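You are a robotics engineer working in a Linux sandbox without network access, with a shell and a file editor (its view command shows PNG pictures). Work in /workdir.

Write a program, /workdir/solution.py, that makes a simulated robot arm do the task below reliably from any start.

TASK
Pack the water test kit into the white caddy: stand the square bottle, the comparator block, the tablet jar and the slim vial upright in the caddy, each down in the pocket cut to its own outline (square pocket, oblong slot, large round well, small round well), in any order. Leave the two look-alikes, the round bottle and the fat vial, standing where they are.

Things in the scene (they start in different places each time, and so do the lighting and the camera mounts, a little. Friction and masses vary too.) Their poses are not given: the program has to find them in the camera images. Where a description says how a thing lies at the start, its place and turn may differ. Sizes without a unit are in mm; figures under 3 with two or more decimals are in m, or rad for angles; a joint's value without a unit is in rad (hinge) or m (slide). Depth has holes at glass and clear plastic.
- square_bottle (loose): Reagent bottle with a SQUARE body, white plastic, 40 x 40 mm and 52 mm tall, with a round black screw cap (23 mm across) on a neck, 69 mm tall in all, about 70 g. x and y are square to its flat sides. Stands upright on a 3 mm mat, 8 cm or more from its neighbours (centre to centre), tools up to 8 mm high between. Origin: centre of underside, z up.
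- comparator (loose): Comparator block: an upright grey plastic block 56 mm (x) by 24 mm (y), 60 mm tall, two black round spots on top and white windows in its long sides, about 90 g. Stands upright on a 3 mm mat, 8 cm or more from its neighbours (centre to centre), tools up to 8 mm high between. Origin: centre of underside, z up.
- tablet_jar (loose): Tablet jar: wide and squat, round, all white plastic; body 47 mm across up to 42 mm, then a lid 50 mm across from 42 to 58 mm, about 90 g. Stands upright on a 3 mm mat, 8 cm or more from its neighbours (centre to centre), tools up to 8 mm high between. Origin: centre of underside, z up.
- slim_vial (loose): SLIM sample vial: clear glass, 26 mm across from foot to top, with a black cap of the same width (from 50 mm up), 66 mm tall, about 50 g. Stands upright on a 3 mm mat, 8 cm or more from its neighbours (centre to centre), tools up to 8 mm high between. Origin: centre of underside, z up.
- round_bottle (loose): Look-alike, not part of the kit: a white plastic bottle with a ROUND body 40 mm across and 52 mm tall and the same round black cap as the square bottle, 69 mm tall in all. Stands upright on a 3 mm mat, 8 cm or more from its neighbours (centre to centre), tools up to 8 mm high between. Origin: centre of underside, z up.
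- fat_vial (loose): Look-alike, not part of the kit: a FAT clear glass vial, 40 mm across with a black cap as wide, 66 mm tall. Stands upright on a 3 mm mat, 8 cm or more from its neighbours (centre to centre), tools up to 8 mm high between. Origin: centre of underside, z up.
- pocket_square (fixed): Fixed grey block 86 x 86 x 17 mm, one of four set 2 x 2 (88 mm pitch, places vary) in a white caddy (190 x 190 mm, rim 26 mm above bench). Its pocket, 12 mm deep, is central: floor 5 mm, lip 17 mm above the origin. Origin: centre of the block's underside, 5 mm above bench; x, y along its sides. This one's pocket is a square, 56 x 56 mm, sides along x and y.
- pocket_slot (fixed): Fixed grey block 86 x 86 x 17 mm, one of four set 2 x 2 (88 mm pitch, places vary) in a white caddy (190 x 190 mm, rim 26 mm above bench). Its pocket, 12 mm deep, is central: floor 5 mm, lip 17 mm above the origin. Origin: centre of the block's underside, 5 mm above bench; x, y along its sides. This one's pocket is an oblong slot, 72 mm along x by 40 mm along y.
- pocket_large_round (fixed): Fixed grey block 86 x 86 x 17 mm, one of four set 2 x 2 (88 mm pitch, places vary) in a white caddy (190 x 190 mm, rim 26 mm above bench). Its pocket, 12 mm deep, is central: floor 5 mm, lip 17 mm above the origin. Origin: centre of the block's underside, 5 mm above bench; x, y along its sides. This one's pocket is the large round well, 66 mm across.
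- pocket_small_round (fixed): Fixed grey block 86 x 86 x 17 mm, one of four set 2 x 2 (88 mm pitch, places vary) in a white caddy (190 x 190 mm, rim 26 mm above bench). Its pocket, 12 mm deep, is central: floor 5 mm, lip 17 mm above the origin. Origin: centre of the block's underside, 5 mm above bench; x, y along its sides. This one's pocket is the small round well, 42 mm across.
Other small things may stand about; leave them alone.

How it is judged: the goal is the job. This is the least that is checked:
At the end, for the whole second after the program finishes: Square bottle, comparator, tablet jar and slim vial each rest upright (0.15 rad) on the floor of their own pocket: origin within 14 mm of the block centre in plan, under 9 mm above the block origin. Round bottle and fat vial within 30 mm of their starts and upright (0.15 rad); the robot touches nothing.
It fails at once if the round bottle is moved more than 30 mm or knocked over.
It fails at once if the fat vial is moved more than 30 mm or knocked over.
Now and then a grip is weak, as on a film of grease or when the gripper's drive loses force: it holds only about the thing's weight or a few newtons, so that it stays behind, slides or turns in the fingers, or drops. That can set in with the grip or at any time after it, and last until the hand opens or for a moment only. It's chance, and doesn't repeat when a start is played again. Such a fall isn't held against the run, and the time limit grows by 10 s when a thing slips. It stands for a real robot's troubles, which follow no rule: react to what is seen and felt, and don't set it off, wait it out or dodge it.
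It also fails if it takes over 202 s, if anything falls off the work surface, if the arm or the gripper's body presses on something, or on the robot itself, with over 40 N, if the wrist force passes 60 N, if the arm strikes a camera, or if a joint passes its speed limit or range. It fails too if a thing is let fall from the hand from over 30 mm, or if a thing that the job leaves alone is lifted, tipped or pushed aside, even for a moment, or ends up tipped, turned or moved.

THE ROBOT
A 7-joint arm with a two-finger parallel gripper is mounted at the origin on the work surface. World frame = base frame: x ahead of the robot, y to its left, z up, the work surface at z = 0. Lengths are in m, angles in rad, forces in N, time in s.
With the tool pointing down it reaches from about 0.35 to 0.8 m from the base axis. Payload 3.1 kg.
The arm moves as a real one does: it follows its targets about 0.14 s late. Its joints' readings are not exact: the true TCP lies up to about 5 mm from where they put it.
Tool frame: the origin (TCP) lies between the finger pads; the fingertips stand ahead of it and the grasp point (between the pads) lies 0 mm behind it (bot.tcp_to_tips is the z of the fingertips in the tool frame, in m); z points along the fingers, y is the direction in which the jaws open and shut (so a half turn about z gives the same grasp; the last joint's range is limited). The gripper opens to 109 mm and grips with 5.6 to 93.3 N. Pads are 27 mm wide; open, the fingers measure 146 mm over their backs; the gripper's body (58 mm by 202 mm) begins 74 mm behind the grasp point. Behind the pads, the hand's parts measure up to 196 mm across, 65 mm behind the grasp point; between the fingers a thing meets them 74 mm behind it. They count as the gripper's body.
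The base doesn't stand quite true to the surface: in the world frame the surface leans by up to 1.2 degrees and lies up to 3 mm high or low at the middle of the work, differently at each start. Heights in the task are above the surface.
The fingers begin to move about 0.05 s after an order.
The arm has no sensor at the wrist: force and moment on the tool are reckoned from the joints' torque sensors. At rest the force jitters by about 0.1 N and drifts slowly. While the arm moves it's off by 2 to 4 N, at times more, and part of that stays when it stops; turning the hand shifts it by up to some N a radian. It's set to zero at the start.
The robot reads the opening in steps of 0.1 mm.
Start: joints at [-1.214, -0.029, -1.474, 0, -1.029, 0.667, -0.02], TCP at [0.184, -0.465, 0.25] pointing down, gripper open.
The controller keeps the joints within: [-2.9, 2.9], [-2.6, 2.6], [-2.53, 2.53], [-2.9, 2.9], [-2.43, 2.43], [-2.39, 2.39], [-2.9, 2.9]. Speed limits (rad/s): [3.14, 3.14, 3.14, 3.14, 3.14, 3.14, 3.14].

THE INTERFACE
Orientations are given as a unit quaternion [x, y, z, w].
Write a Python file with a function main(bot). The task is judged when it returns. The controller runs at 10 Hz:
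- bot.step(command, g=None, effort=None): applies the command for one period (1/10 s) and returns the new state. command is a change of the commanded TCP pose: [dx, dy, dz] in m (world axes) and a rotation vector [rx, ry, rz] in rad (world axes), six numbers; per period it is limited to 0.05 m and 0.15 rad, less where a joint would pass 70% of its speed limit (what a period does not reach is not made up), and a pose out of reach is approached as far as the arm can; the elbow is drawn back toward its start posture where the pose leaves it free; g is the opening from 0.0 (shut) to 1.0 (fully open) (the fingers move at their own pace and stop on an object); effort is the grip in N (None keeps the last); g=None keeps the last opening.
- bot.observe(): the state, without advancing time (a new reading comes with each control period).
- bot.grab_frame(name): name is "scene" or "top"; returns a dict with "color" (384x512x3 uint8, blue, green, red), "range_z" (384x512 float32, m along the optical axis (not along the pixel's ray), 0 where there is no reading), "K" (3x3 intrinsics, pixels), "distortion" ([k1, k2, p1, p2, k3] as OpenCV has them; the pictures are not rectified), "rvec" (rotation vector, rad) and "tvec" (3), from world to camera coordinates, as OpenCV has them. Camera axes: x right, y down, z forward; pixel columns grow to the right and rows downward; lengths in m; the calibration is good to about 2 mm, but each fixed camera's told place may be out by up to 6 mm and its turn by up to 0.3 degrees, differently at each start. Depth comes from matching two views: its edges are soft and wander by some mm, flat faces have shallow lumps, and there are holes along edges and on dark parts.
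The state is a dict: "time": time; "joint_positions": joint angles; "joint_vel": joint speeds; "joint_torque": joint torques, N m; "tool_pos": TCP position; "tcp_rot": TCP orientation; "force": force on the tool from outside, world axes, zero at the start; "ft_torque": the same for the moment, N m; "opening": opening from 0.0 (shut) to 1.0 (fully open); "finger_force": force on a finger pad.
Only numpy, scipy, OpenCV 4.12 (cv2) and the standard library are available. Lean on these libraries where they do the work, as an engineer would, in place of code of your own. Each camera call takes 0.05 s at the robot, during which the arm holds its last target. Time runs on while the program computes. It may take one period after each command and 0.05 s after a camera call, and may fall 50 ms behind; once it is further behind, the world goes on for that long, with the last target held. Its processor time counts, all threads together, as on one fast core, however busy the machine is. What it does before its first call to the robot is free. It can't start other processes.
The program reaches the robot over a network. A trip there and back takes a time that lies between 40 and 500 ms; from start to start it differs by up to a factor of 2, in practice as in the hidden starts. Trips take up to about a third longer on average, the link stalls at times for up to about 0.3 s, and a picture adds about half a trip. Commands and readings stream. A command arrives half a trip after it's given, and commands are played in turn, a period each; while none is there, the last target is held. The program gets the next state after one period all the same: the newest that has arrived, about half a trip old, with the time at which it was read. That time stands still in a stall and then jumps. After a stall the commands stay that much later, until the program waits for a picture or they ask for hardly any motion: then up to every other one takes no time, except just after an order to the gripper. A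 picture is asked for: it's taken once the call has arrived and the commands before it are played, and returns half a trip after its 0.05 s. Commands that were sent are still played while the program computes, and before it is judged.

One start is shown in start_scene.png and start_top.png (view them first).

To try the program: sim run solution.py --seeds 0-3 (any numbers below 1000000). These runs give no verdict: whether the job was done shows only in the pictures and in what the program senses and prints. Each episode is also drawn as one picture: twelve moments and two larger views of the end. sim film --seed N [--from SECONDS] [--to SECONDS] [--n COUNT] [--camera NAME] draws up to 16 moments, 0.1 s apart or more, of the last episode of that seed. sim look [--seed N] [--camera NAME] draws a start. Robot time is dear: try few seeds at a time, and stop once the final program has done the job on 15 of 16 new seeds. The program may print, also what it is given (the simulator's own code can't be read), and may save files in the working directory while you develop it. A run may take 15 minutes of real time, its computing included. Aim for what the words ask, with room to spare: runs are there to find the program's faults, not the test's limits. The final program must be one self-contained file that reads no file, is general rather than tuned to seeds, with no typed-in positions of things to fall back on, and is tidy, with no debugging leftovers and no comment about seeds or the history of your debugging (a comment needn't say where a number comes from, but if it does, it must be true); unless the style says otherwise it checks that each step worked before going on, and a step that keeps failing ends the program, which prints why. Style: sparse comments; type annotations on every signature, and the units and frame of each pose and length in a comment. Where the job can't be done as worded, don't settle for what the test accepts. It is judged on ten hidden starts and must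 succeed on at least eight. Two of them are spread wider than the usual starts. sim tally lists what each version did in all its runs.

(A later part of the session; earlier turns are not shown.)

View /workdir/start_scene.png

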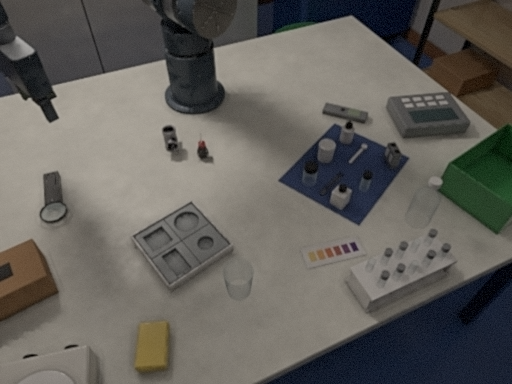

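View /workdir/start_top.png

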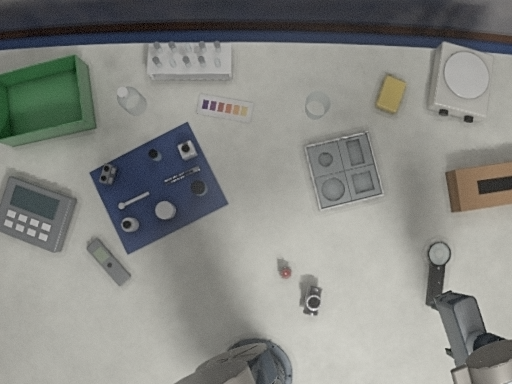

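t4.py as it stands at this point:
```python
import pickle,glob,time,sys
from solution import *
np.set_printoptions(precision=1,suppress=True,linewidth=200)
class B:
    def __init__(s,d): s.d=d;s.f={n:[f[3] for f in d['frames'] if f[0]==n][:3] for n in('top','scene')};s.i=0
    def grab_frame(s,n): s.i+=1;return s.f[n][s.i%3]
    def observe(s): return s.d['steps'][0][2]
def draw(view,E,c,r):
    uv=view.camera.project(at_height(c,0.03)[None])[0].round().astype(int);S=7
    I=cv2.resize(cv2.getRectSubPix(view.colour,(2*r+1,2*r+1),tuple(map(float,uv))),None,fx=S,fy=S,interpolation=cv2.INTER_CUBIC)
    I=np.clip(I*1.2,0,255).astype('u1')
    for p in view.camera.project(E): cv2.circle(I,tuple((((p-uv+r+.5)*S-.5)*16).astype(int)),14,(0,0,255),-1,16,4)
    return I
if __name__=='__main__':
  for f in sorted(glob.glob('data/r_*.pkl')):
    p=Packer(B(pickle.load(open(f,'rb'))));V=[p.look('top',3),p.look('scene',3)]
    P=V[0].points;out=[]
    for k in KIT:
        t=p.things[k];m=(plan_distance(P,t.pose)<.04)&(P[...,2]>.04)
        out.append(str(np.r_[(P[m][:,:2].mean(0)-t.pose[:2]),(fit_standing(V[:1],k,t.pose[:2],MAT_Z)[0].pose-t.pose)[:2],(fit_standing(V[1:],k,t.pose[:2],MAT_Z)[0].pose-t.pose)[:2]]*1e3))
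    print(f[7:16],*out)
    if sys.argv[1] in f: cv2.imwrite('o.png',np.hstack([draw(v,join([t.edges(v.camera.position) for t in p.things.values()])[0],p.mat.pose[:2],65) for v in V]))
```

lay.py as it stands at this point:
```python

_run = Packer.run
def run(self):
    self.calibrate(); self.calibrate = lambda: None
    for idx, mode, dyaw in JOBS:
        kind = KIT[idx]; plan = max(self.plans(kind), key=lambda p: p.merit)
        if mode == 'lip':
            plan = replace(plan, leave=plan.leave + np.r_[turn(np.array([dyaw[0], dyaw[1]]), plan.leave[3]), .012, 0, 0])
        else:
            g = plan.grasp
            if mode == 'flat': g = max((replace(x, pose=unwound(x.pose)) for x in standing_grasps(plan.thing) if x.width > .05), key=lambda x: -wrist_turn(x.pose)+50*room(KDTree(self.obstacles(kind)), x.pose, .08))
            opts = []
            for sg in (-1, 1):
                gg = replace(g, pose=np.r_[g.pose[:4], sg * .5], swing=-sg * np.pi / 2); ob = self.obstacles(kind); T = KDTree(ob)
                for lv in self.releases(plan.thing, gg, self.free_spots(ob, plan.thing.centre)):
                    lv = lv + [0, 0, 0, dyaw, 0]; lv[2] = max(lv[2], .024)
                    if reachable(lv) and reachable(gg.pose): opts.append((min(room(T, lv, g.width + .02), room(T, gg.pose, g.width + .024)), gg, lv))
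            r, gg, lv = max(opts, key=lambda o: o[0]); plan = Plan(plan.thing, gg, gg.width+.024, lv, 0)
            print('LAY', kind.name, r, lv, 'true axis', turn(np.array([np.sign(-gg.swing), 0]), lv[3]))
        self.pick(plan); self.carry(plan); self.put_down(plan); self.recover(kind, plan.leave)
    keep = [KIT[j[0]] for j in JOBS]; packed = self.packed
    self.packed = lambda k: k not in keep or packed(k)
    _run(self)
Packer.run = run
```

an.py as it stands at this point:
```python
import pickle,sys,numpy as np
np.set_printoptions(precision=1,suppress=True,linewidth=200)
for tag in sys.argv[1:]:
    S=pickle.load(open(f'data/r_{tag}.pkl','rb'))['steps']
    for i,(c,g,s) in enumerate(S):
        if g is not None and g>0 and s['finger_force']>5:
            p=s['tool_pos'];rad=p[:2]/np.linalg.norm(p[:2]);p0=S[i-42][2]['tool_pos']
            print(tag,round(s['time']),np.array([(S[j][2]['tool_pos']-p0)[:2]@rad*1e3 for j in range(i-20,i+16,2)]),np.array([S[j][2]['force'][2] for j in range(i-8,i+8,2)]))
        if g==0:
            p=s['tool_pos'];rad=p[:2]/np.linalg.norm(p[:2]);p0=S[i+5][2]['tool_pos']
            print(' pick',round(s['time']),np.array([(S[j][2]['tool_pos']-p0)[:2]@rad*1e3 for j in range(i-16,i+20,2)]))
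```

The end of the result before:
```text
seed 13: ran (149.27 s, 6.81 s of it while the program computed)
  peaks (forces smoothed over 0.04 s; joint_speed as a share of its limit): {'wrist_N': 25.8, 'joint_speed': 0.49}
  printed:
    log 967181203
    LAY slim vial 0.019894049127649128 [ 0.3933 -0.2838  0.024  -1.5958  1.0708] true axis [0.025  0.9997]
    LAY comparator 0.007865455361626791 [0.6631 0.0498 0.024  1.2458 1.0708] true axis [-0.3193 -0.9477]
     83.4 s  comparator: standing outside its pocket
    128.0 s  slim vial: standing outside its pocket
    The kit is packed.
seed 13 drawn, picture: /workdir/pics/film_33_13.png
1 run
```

```bash
cd /workdir; (cat solution.py; echo "JOBS=[(1,'flat',-0.4)]"; sed 's/^    _run(self)/    self.inspect = lambda: True; t = self.things[KIT[1]]; self.things[KIT[1]] = t.reversed() if t.axis[:2] @ turn(np.array([np.sign(-gg.swing), 0]), lv[3]) > 0 else t; _run(self)/' lay.py; cat rec.py) > la.py; sim run la.py --seeds 13
```

```text
seed 13: ran (126.92 s, 5.78 s of it while the program computed)
  peaks (forces smoothed over 0.04 s; joint_speed as a share of its limit): {'wrist_N': 24.18, 'joint_speed': 0.53}
  printed:
    log 116566824
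    LAY comparator 0.007865455361626791 [0.6648 0.0166 0.024  1.1958 1.0708] true axis [-0.3663 -0.9305]
     57.3 s  comparator: not upright
     84.2 s  comparator: not upright
    105.8 s  comparator: standing outside its pocket
    The kit is packed.
seed 13 drawn, picture: /workdir/pics/film_34_13.png
1 run
```

```bash
cd /workdir; md5sum solution.py; sim run solution.py --seeds 200-207 > out/c.log; grep -v "printed\|drawn" out/c.log | sed 's/(forces.*limit)//'
```

```text
140f1f48414db7080f670a9a66070541  solution.py
seed 200: ran (98.92 s, 2.62 s of it while the program computed)
  peaks : {'wrist_N': 24.87, 'joint_speed': 0.51}
     95.5 s  square bottle: upright in its pocket, 2.4 mm off centre
     95.5 s  comparator: upright in its pocket, 4.5 mm off centre
     95.5 s  tablet jar: upright in its pocket, 0.1 mm off centre
     95.5 s  slim vial: upright in its pocket, 4.2 mm off centre
     95.5 s  round bottle: outline 0.0 mm from where it was
     95.5 s  fat vial: outline 0.1 mm from where it was
    The kit is packed.
seed 201: ran (191.71 s, 7.29 s of it while the program computed)
  peaks : {'wrist_N': 27.99, 'joint_speed': 0.48}
     32.1 s  square bottle: not upright
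    114.2 s  square bottle: not upright
    125.7 s  square bottle: it slipped out of the fingers
    128.9 s  square bottle: not upright
    149.9 s  square bottle: not upright
    168.5 s  square bottle: not upright
    187.7 s  square bottle: not upright
    Stopped: the square bottle is not in its pocket after 6 tries
seed 202: ran (102.09 s, 2.92 s of it while the program computed)
  peaks : {'wrist_N': 24.45, 'joint_speed': 0.48}
     98.7 s  square bottle: upright in its pocket, 0.8 mm off centre
     98.7 s  comparator: upright in its pocket, 2.2 mm off centre
     98.7 s  tablet jar: upright in its pocket, 1.2 mm off centre
     98.7 s  slim vial: upright in its pocket, 1.8 mm off centre
     98.7 s  round bottle: outline 0.2 mm from where it was
     98.7 s  fat vial: outline 0.3 mm from where it was
    The kit is packed.
seed 203: ran (105.37 s, 2.79 s of it while the program computed)
  peaks : {'wrist_N': 26.41, 'joint_speed': 0.38}
    101.7 s  square bottle: upright in its pocket, 0.7 mm off centre
    101.7 s  comparator: upright in its pocket, 2.0 mm off centre
    101.7 s  tablet jar: upright in its pocket, 2.7 mm off centre
    101.7 s  slim vial: upright in its pocket, 3.9 mm off centre
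    101.7 s  round bottle: outline 0.1 mm from where it was
    101.7 s  fat vial: outline 0.1 mm from where it was
    The kit is packed.
seed 204: ran (86.98 s, 2.69 s of it while the program computed)
  peaks : {'wrist_N': 22.54, 'joint_speed': 0.43}
     83.9 s  square bottle: upright in its pocket, 0.9 mm off centre
     83.9 s  comparator: upright in its pocket, 1.7 mm off centre
     83.9 s  tablet jar: upright in its pocket, 0.6 mm off centre
     83.9 s  slim vial: upright in its pocket, 1.7 mm off centre
     83.9 s  round bottle: outline 0.1 mm from where it was
     83.9 s  fat vial: outline 0.3 mm from where it was
    The kit is packed.
seed 205: ran (123.79 s, 3.86 s of it while the program computed)
  peaks : {'wrist_N': 24.97, 'joint_speed': 0.52}
     97.6 s  square bottle: upright in its pocket, 2.0 mm off centre
     97.6 s  tablet jar: upright in its pocket, 1.7 mm off centre
     97.6 s  slim vial: upright in its pocket, 1.4 mm off centre
     97.6 s  round bottle: outline 0.0 mm from where it was
     97.6 s  fat vial: outline 0.4 mm from where it was
    120.6 s  square bottle: upright in its pocket, 2.1 mm off centre
    120.6 s  comparator: upright in its pocket, 4.4 mm off centre
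    120.6 s  tablet jar: upright in its pocket, 1.7 mm off centre
    120.6 s  slim vial: upright in its pocket, 1.8 mm off centre
    120.6 s  round bottle: outline 0.2 mm from where it was
    120.6 s  fat vial: outline 0.8 mm from where it was
    The kit is packed.
seed 206: ran (128.83 s, 5.19 s of it while the program computed)
  peaks : {'wrist_N': 26.55, 'joint_speed': 0.52}
     85.8 s  square bottle: upright in its pocket, 1.3 mm off centre
     85.8 s  tablet jar: upright in its pocket, 3.2 mm off centre
     85.8 s  slim vial: upright in its pocket, 1.8 mm off centre
     85.8 s  round bottle: outline 0.3 mm from where it was
     85.8 s  fat vial: outline 0.4 mm from where it was
    104.8 s  comparator: not upright
    125.5 s  square bottle: upright in its pocket, 1.4 mm off centre
    125.5 s  comparator: upright in its pocket, 3.6 mm off centre
    125.5 s  tablet jar: upright in its pocket, 3.3 mm off centre
    125.5 s  slim vial: upright in its pocket, 1.7 mm off centre
    125.5 s  round bottle: outline 0.3 mm from where it was
    125.5 s  fat vial: outline 0.4 mm from where it was
    The kit is packed.
seed 207: ran (96.26 s, 3.42 s of it while the program computed)
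  peaks : {'wrist_N': 26.99, 'joint_speed': 0.52}
     92.2 s  square bottle: upright in its pocket, 1.8 mm off centre
     92.2 s  comparator: upright in its pocket, 2.9 mm off centre
     92.2 s  tablet jar: upright in its pocket, 0.7 mm off centre
     92.2 s  slim vial: upright in its pocket, 1.3 mm off centre
     92.2 s  round bottle: outline 0.1 mm from where it was
     92.2 s  fat vial: outline 0.2 mm from where it was
    The kit is packed.
8 run
```

```bash
cd /workdir; md5sum solution.py; grep drawn out/c.log; sim film --seed 201 --from 16 --to 33 --n 16 --camera scene; cp $(ls -t pics/*_201.png | grep film | head -1) f201.png; cp $(ls -t pics/part*_201.png | head -1) p201.png; cp $(ls -t pics/film*_206.png | head -1) f206.png
```

View /workdir/f201.png

View /workdir/p201.png

View /workdir/f206.png

```text
140f1f48414db7080f670a9a66070541  solution.py
seed 200 drawn, picture: /workdir/pics/film_42_200.png
seed 201 drawn, picture: /workdir/pics/film_42_201.png
seed 202 drawn, picture: /workdir/pics/film_42_202.png
seed 203 drawn, picture: /workdir/pics/film_42_203.png
seed 204 drawn, picture: /workdir/pics/film_42_204.png
seed 205 drawn, picture: /workdir/pics/film_42_205.png
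seed 206 drawn, picture: /workdir/pics/film_42_206.png
seed 207 drawn, picture: /workdir/pics/film_42_207.png
picture: /workdir/pics/part_1_201.png
```

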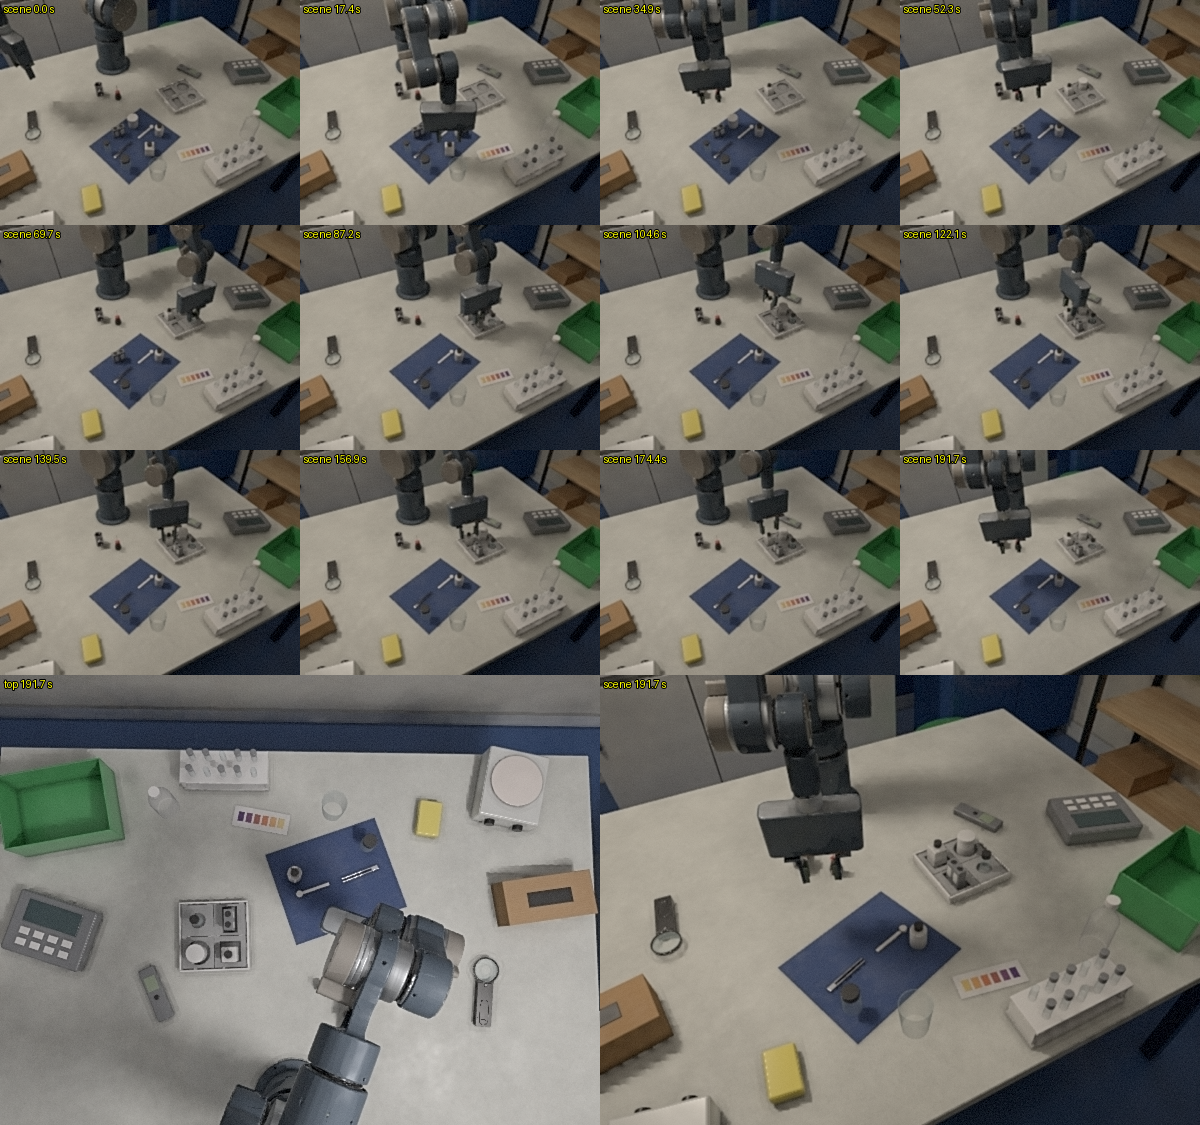

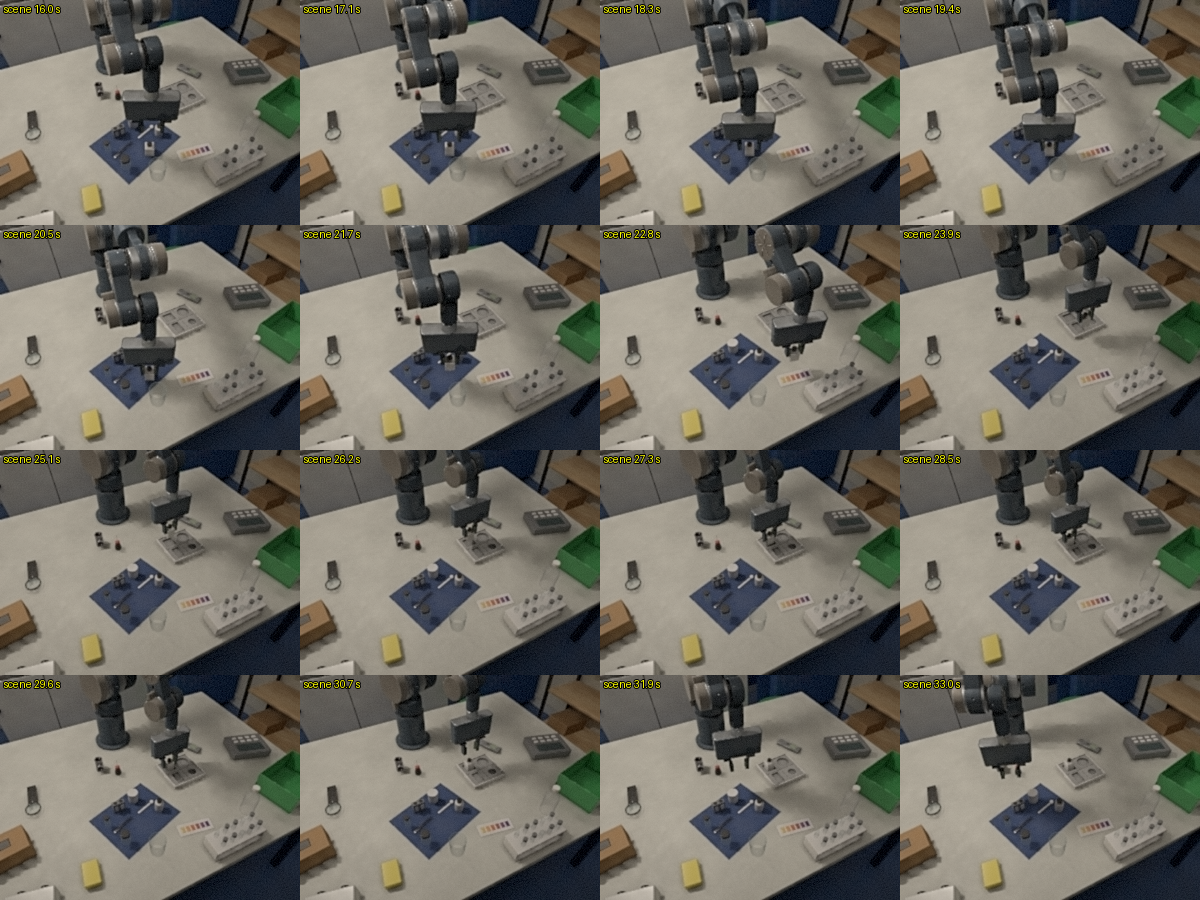

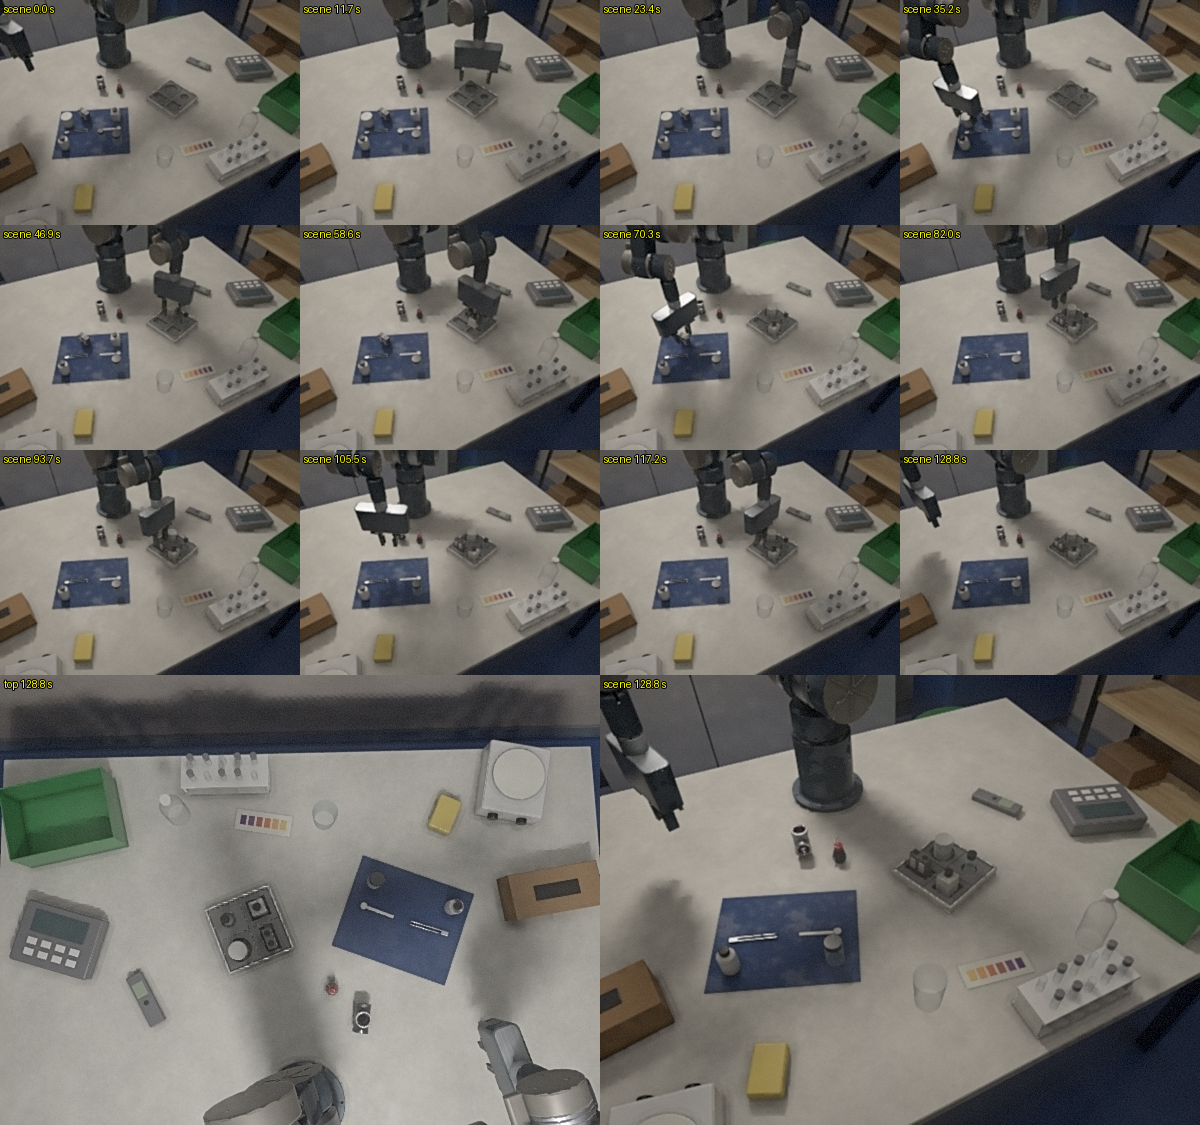

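```bash
cd /workdir; (cat solution.py; echo "MOST_TRIES = 1"; cat rec.py) > dev.py; sim run dev.py --seeds 201,205,206 | grep -v "printed\|drawn\|peaks"
```

```text
seed 201: ran (97.87 s, 4.74 s of it while the program computed)
    log 797394314
     32.9 s  square bottle: not upright
    Stopped: the square bottle is not in its pocket after 1 tries
seed 205: ran (101.39 s, 3.32 s of it while the program computed)
    log 797396890
     98.2 s  square bottle: upright in its pocket, 2.6 mm off centre
     98.2 s  comparator: upright in its pocket, 4.2 mm off centre
     98.2 s  tablet jar: upright in its pocket, 1.9 mm off centre
     98.2 s  slim vial: upright in its pocket, 1.9 mm off centre
     98.2 s  round bottle: outline 0.1 mm from where it was
     98.2 s  fat vial: outline 0.5 mm from where it was
    The kit is packed.
seed 206: ran (89.4 s, 3.7 s of it while the program computed)
    log 797400137
     86.3 s  square bottle: upright in its pocket, 1.7 mm off centre
     86.3 s  comparator: upright in its pocket, 0.9 mm off centre
     86.3 s  tablet jar: upright in its pocket, 4.5 mm off centre
     86.3 s  slim vial: upright in its pocket, 2.9 mm off centre
     86.3 s  round bottle: outline 0.3 mm from where it was
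     86.3 s  fat vial: outline 0.3 mm from where it was
    The kit is packed.
3 run
```

```bash
cd /workdir; cat > t6.py <<'E'
from t4 import *
np.set_printoptions(precision=3)
def fedges(t,eye):
    o=t.centre-t.axis*t.kind.height/2
    P,T=Standing(t.kind,np.zeros(3),0.).edges(t.rotation.inv().apply(eye-o))
    return t.rotation.apply(P)+o,t.rotation.apply(T)
def efit(V,g,free=6):
    O=[fedges(g,v.camera.position) for v in V]
    def sc(m):
        m=np.r_[m[:3],0,0,m[3]] if free==4 else m
        R=Rotation.from_rotvec(m[3:]).as_matrix().T
        return sum(v.contrast((P-g.centre)@R+g.centre+m[:3],T@R) for v,(P,T) in zip(V,O))
    m,s=maximise(sc,np.zeros(free),[.0015]*3+[.06]*(free-3),.05);m=np.r_[m[:3],0,0,m[3]] if free==4 else m
    return Fallen(g.kind,g.centre+m[:3],Rotation.from_rotvec(m[3:])*g.rotation),s
tl=lambda t:np.arccos(t.axis[2])
def cases():
  for tag in '797394314 797396890 797400137 939290055 939290625 939290891 939306565 992246742 997814834 782469257'.split():
    d=pickle.load(open(f'data/r_{tag}.pkl','rb'));p=Packer(B(d));F=d['frames']
    tops=[x for x in F if x[0]=='top'][-2:];sc=[x for x in F if x[0]=='scene'][-1:]
    V=[View(p.cameras['top'],[x[3] for x in tops]),View(p.cameras['scene'],[x[3] for x in sc])]
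    for k in KIT: p.things[k]=Standing(k,p.caddy.pockets[k],FLOOR_Z)
    for k in KIT: yield tag,p,V,k
if __name__=='__main__':
  for tag,p,V,k in cases():
        ch=p.changes(V,k);f,s=fit_fallen(ch,p.things[k].freed())
        st,se=fit_standing(V,k,f.centre[:2],FLOOR_Z)
        su=sum(c.support(st.freed()) for c in ch)
        a,sa=efit(V,st.freed());b,sb=efit(V,f);c,s4=efit(V,st.freed(),4)
        hi=[fit_standing(V,k,f.centre[:2],FLOOR_Z+dz)[1]/se for dz in(-.005,.005,.012)]
        z=lambda t:(t.centre[2]-k.height/2)*1e3
        print(tag,f'{k.name:14s} depth tilt {tl(f):.2f} z {z(f):4.1f} sup {su/s:.2f} | up {tl(a):.2f} {z(a):4.1f} {sa/se:.2f} | fromdepth {tl(b):.2f} {z(b):4.1f} {sb/se:.2f} | z4 {z(c):4.1f}',np.array(hi),(st.pose-p.things[k].pose)[:2]*1e3)
E
OMP_NUM_THREADS=1 python3 t6.py
```

```text
797394314 square bottle  depth tilt 0.18 z  3.9 sup 0.72 | up 0.05  9.6 1.01 | fromdepth 0.09 10.1 0.96 | z4  9.4 [0.962 0.939 0.848] [-0.799 -1.651]
797394314 comparator     depth tilt 0.11 z  6.6 sup 0.78 | up 0.03 10.1 1.01 | fromdepth 0.09 11.9 0.94 | z4 10.2 [0.83  0.866 0.841] [-2.814 -0.883]
797394314 tablet jar     depth tilt 0.07 z  7.2 sup 0.90 | up 0.09 11.9 1.01 | fromdepth 0.11  9.5 0.98 | z4 10.2 [0.919 0.971 0.998] [-2.18  -1.004]
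797394314 slim vial      depth tilt 0.04 z  7.2 sup 0.95 | up 0.18 12.3 1.06 | fromdepth 0.25 12.4 1.05 | z4 11.3 [0.884 0.976 0.81 ] [0.332 1.217]
797396890 square bottle  depth tilt 0.09 z  5.3 sup 0.70 | up 0.13 10.5 1.07 | fromdepth 0.09  5.4 1.07 | z4 13.0 [1.059 1.017 0.93 ] [ 2.005 -1.56 ]
797396890 comparator     depth tilt 0.15 z  6.7 sup 0.46 | up 0.03 11.3 1.01 | fromdepth 0.11 11.0 1.12 | z4 10.8 [0.881 0.985 0.947] [ 0.874 -4.107]
797396890 tablet jar     depth tilt 0.00 z  6.3 sup 0.86 | up 0.22 16.4 1.06 | fromdepth 0.23 17.7 1.06 | z4 10.4 [0.929 0.988 0.995] [ 1.855 -0.698]
797396890 slim vial      depth tilt 0.08 z  4.5 sup 0.83 | up 0.02 10.5 0.97 | fromdepth 0.17 11.2 0.99 | z4 10.8 [0.883 0.928 0.762] [ 2.236 -0.243]
797400137 square bottle  depth tilt 0.07 z  5.3 sup 0.84 | up 0.06  8.5 1.03 | fromdepth 0.06  8.2 1.04 | z4 10.1 [0.971 0.934 0.855] [-1.363 -1.095]
797400137 comparator     depth tilt 0.11 z  5.5 sup 0.78 | up 0.02  9.9 1.00 | fromdepth 0.03  9.9 1.00 | z4 10.1 [0.934 0.902 0.761] [-0.907 -0.331]
797400137 tablet jar     depth tilt 0.10 z  6.5 sup 0.88 | up 0.09 11.6 1.00 | fromdepth 0.07  6.9 1.00 | z4  9.9 [0.94  0.924 0.969] [-3.578  2.932]
797400137 slim vial      depth tilt 0.03 z  4.7 sup 0.89 | up 0.12  9.1 1.04 | fromdepth 0.07  9.3 1.02 | z4  8.8 [0.937 0.908 0.754] [-1.607  2.499]
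939290055 square bottle  depth tilt 0.01 z  6.4 sup 0.84 | up 0.04 10.4 1.02 | fromdepth 0.04  8.6 1.01 | z4  9.4 [0.98  0.944 0.847] [ 1.317 -3.062]
939290055 comparator     depth tilt 0.04 z  7.8 sup 0.89 | up 0.03 11.7 1.02 | fromdepth 0.11  7.9 0.98 | z4 11.6 [0.855 0.863 0.891] [ 0.838 -0.728]
939290055 tablet jar     depth tilt 0.06 z  6.1 sup 0.86 | up 0.06  9.1 1.03 | fromdepth 0.07  9.5 1.02 | z4 10.3 [0.966 0.964 1.028] [-1.34  -1.246]
939290055 slim vial      depth tilt 0.08 z  5.0 sup 0.88 | up 0.18 12.1 1.05 | fromdepth 0.20  5.6 1.01 | z4 12.5 [0.972 0.99  0.841] [ 0.261 -2.5  ]
939290625 square bottle  depth tilt 0.05 z  7.3 sup 0.92 | up 0.06 11.1 1.02 | fromdepth 0.07 10.7 1.02 | z4 11.2 [0.964 0.982 0.934] [ 0.865 -0.452]
939290625 comparator     depth tilt 0.11 z  6.6 sup 0.78 | up 0.03 11.3 1.01 | fromdepth 0.12 10.7 1.04 | z4 10.8 [0.93  0.966 0.887] [0.764 1.412]
939290625 tablet jar     depth tilt 0.07 z  8.1 sup 0.91 | up 0.06 11.2 1.01 | fromdepth 0.04 11.8 1.00 | z4 11.5 [0.887 0.921 0.945] [0.195 1.477]
939290625 slim vial      depth tilt 0.10 z  4.4 sup 0.85 | up 0.03 11.5 1.02 | fromdepth 0.16 12.0 1.04 | z4 10.6 [0.89  0.951 0.805] [2.393 2.627]
939290891 square bottle  depth tilt 0.08 z  4.3 sup 0.79 | up 0.04  9.3 1.01 | fromdepth 0.03  9.0 1.02 | z4  9.0 [0.945 0.879 0.777] [0.189 1.506]
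939290891 comparator     depth tilt 0.13 z  6.1 sup 0.84 | up 0.01  8.2 1.01 | fromdepth 0.03  7.4 1.01 | z4  8.2 [0.978 0.841 0.657] [-0.976  1.615]
939290891 tablet jar     depth tilt 0.14 z  5.8 sup 0.86 | up 0.10 11.0 1.02 | fromdepth 0.10  9.3 1.03 | z4  8.6 [0.923 0.901 1.052] [1.391 7.132]
939290891 slim vial      depth tilt 0.00 z  4.0 sup 0.75 | up 0.01  9.8 1.00 | fromdepth 0.05  7.9 1.02 | z4  8.0 [0.985 0.911 0.794] [-1.869  3.815]
939306565 square bottle  depth tilt 0.02 z  7.1 sup 0.89 | up 0.10  7.4 1.08 | fromdepth 0.06  6.9 1.05 | z4  9.6 [1.005 0.948 0.898] [-0.204  3.218]
939306565 comparator     depth tilt 0.12 z  6.6 sup 0.87 | up 0.09  9.7 1.09 | fromdepth 0.09  9.7 1.09 | z4  8.2 [0.975 0.913 0.833] [ 3.632 -1.564]
939306565 tablet jar     depth tilt 0.02 z  7.1 sup 0.89 | up 0.11  8.8 1.06 | fromdepth 0.12  8.9 1.09 | z4  9.2 [0.967 0.983 0.986] [1.853 0.313]
939306565 slim vial      depth tilt 0.01 z  6.3 sup 0.91 | up 0.11  9.4 1.03 | fromdepth 0.23 10.4 1.06 | z4  8.8 [0.941 0.886 0.758] [ 4.038 -0.039]
992246742 square bottle  depth tilt 0.11 z  3.7 sup 0.73 | up 0.07 10.0 1.03 | fromdepth 0.04 11.0 1.02 | z4 10.1 [0.95  0.942 0.845] [ 0.578 -0.149]
992246742 comparator     depth tilt 0.10 z  6.5 sup 0.80 | up 0.03 11.1 1.03 | fromdepth 0.10 10.3 1.07 | z4 11.5 [0.911 0.968 0.878] [1.336 0.228]
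992246742 tablet jar     depth tilt 0.03 z  8.6 sup 0.96 | up 0.03  9.8 1.01 | fromdepth 0.04  8.9 1.02 | z4 10.0 [0.954 0.959 1.015] [-1.217 -0.696]
992246742 slim vial      depth tilt 0.05 z  5.0 sup 0.84 | up 0.16 10.4 1.03 | fromdepth 0.32  7.1 1.06 | z4  9.9 [0.984 0.907 0.739] [3.391 0.199]
997814834 square bottle  depth tilt 0.08 z  5.2 sup 0.81 | up 0.04  7.6 1.05 | fromdepth 0.05  7.2 1.06 | z4  6.7 [1.017 0.908 0.779] [-0.881  1.27 ]
997814834 comparator     depth tilt 0.10 z  6.9 sup 0.85 | up 0.01 10.3 1.00 | fromdepth 0.06  8.8 1.01 | z4 10.3 [0.946 0.938 0.823] [0.267 0.545]
997814834 tablet jar     depth tilt 0.03 z  8.9 sup 0.96 | up 0.21 14.5 1.05 | fromdepth 0.18 12.7 1.03 | z4  9.7 [0.965 0.942 0.92 ] [ 0.922 -0.425]
997814834 slim vial      depth tilt 0.04 z  6.9 sup 0.90 | up 0.01 12.1 1.00 | fromdepth 0.21  8.7 1.04 | z4 12.1 [0.996 0.965 0.812] [1.012 0.52 ]
782469257 square bottle  depth tilt 0.12 z  8.0 sup 0.89 | up 0.08 11.1 1.02 | fromdepth 0.09  7.7 0.99 | z4 10.5 [0.955 0.949 0.909] [ 2.697 -0.998]
782469257 comparator     depth tilt 0.06 z  7.1 sup 0.91 | up 0.03 10.6 1.02 | fromdepth 0.05 10.5 1.02 | z4 10.6 [0.838 0.946 0.875] [2.543 1.272]
782469257 tablet jar     depth tilt 0.08 z  7.5 sup 0.77 | up 0.15 10.4 1.10 | fromdepth 0.14  7.3 1.11 | z4 10.4 [0.966 0.974 1.035] [2.427 1.809]
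782469257 slim vial      depth tilt 0.05 z  7.3 sup 0.94 | up 0.18 10.5 1.03 | fromdepth 0.15 10.9 1.01 | z4  9.8 [0.97  0.939 0.807] [3.227 1.121]
```

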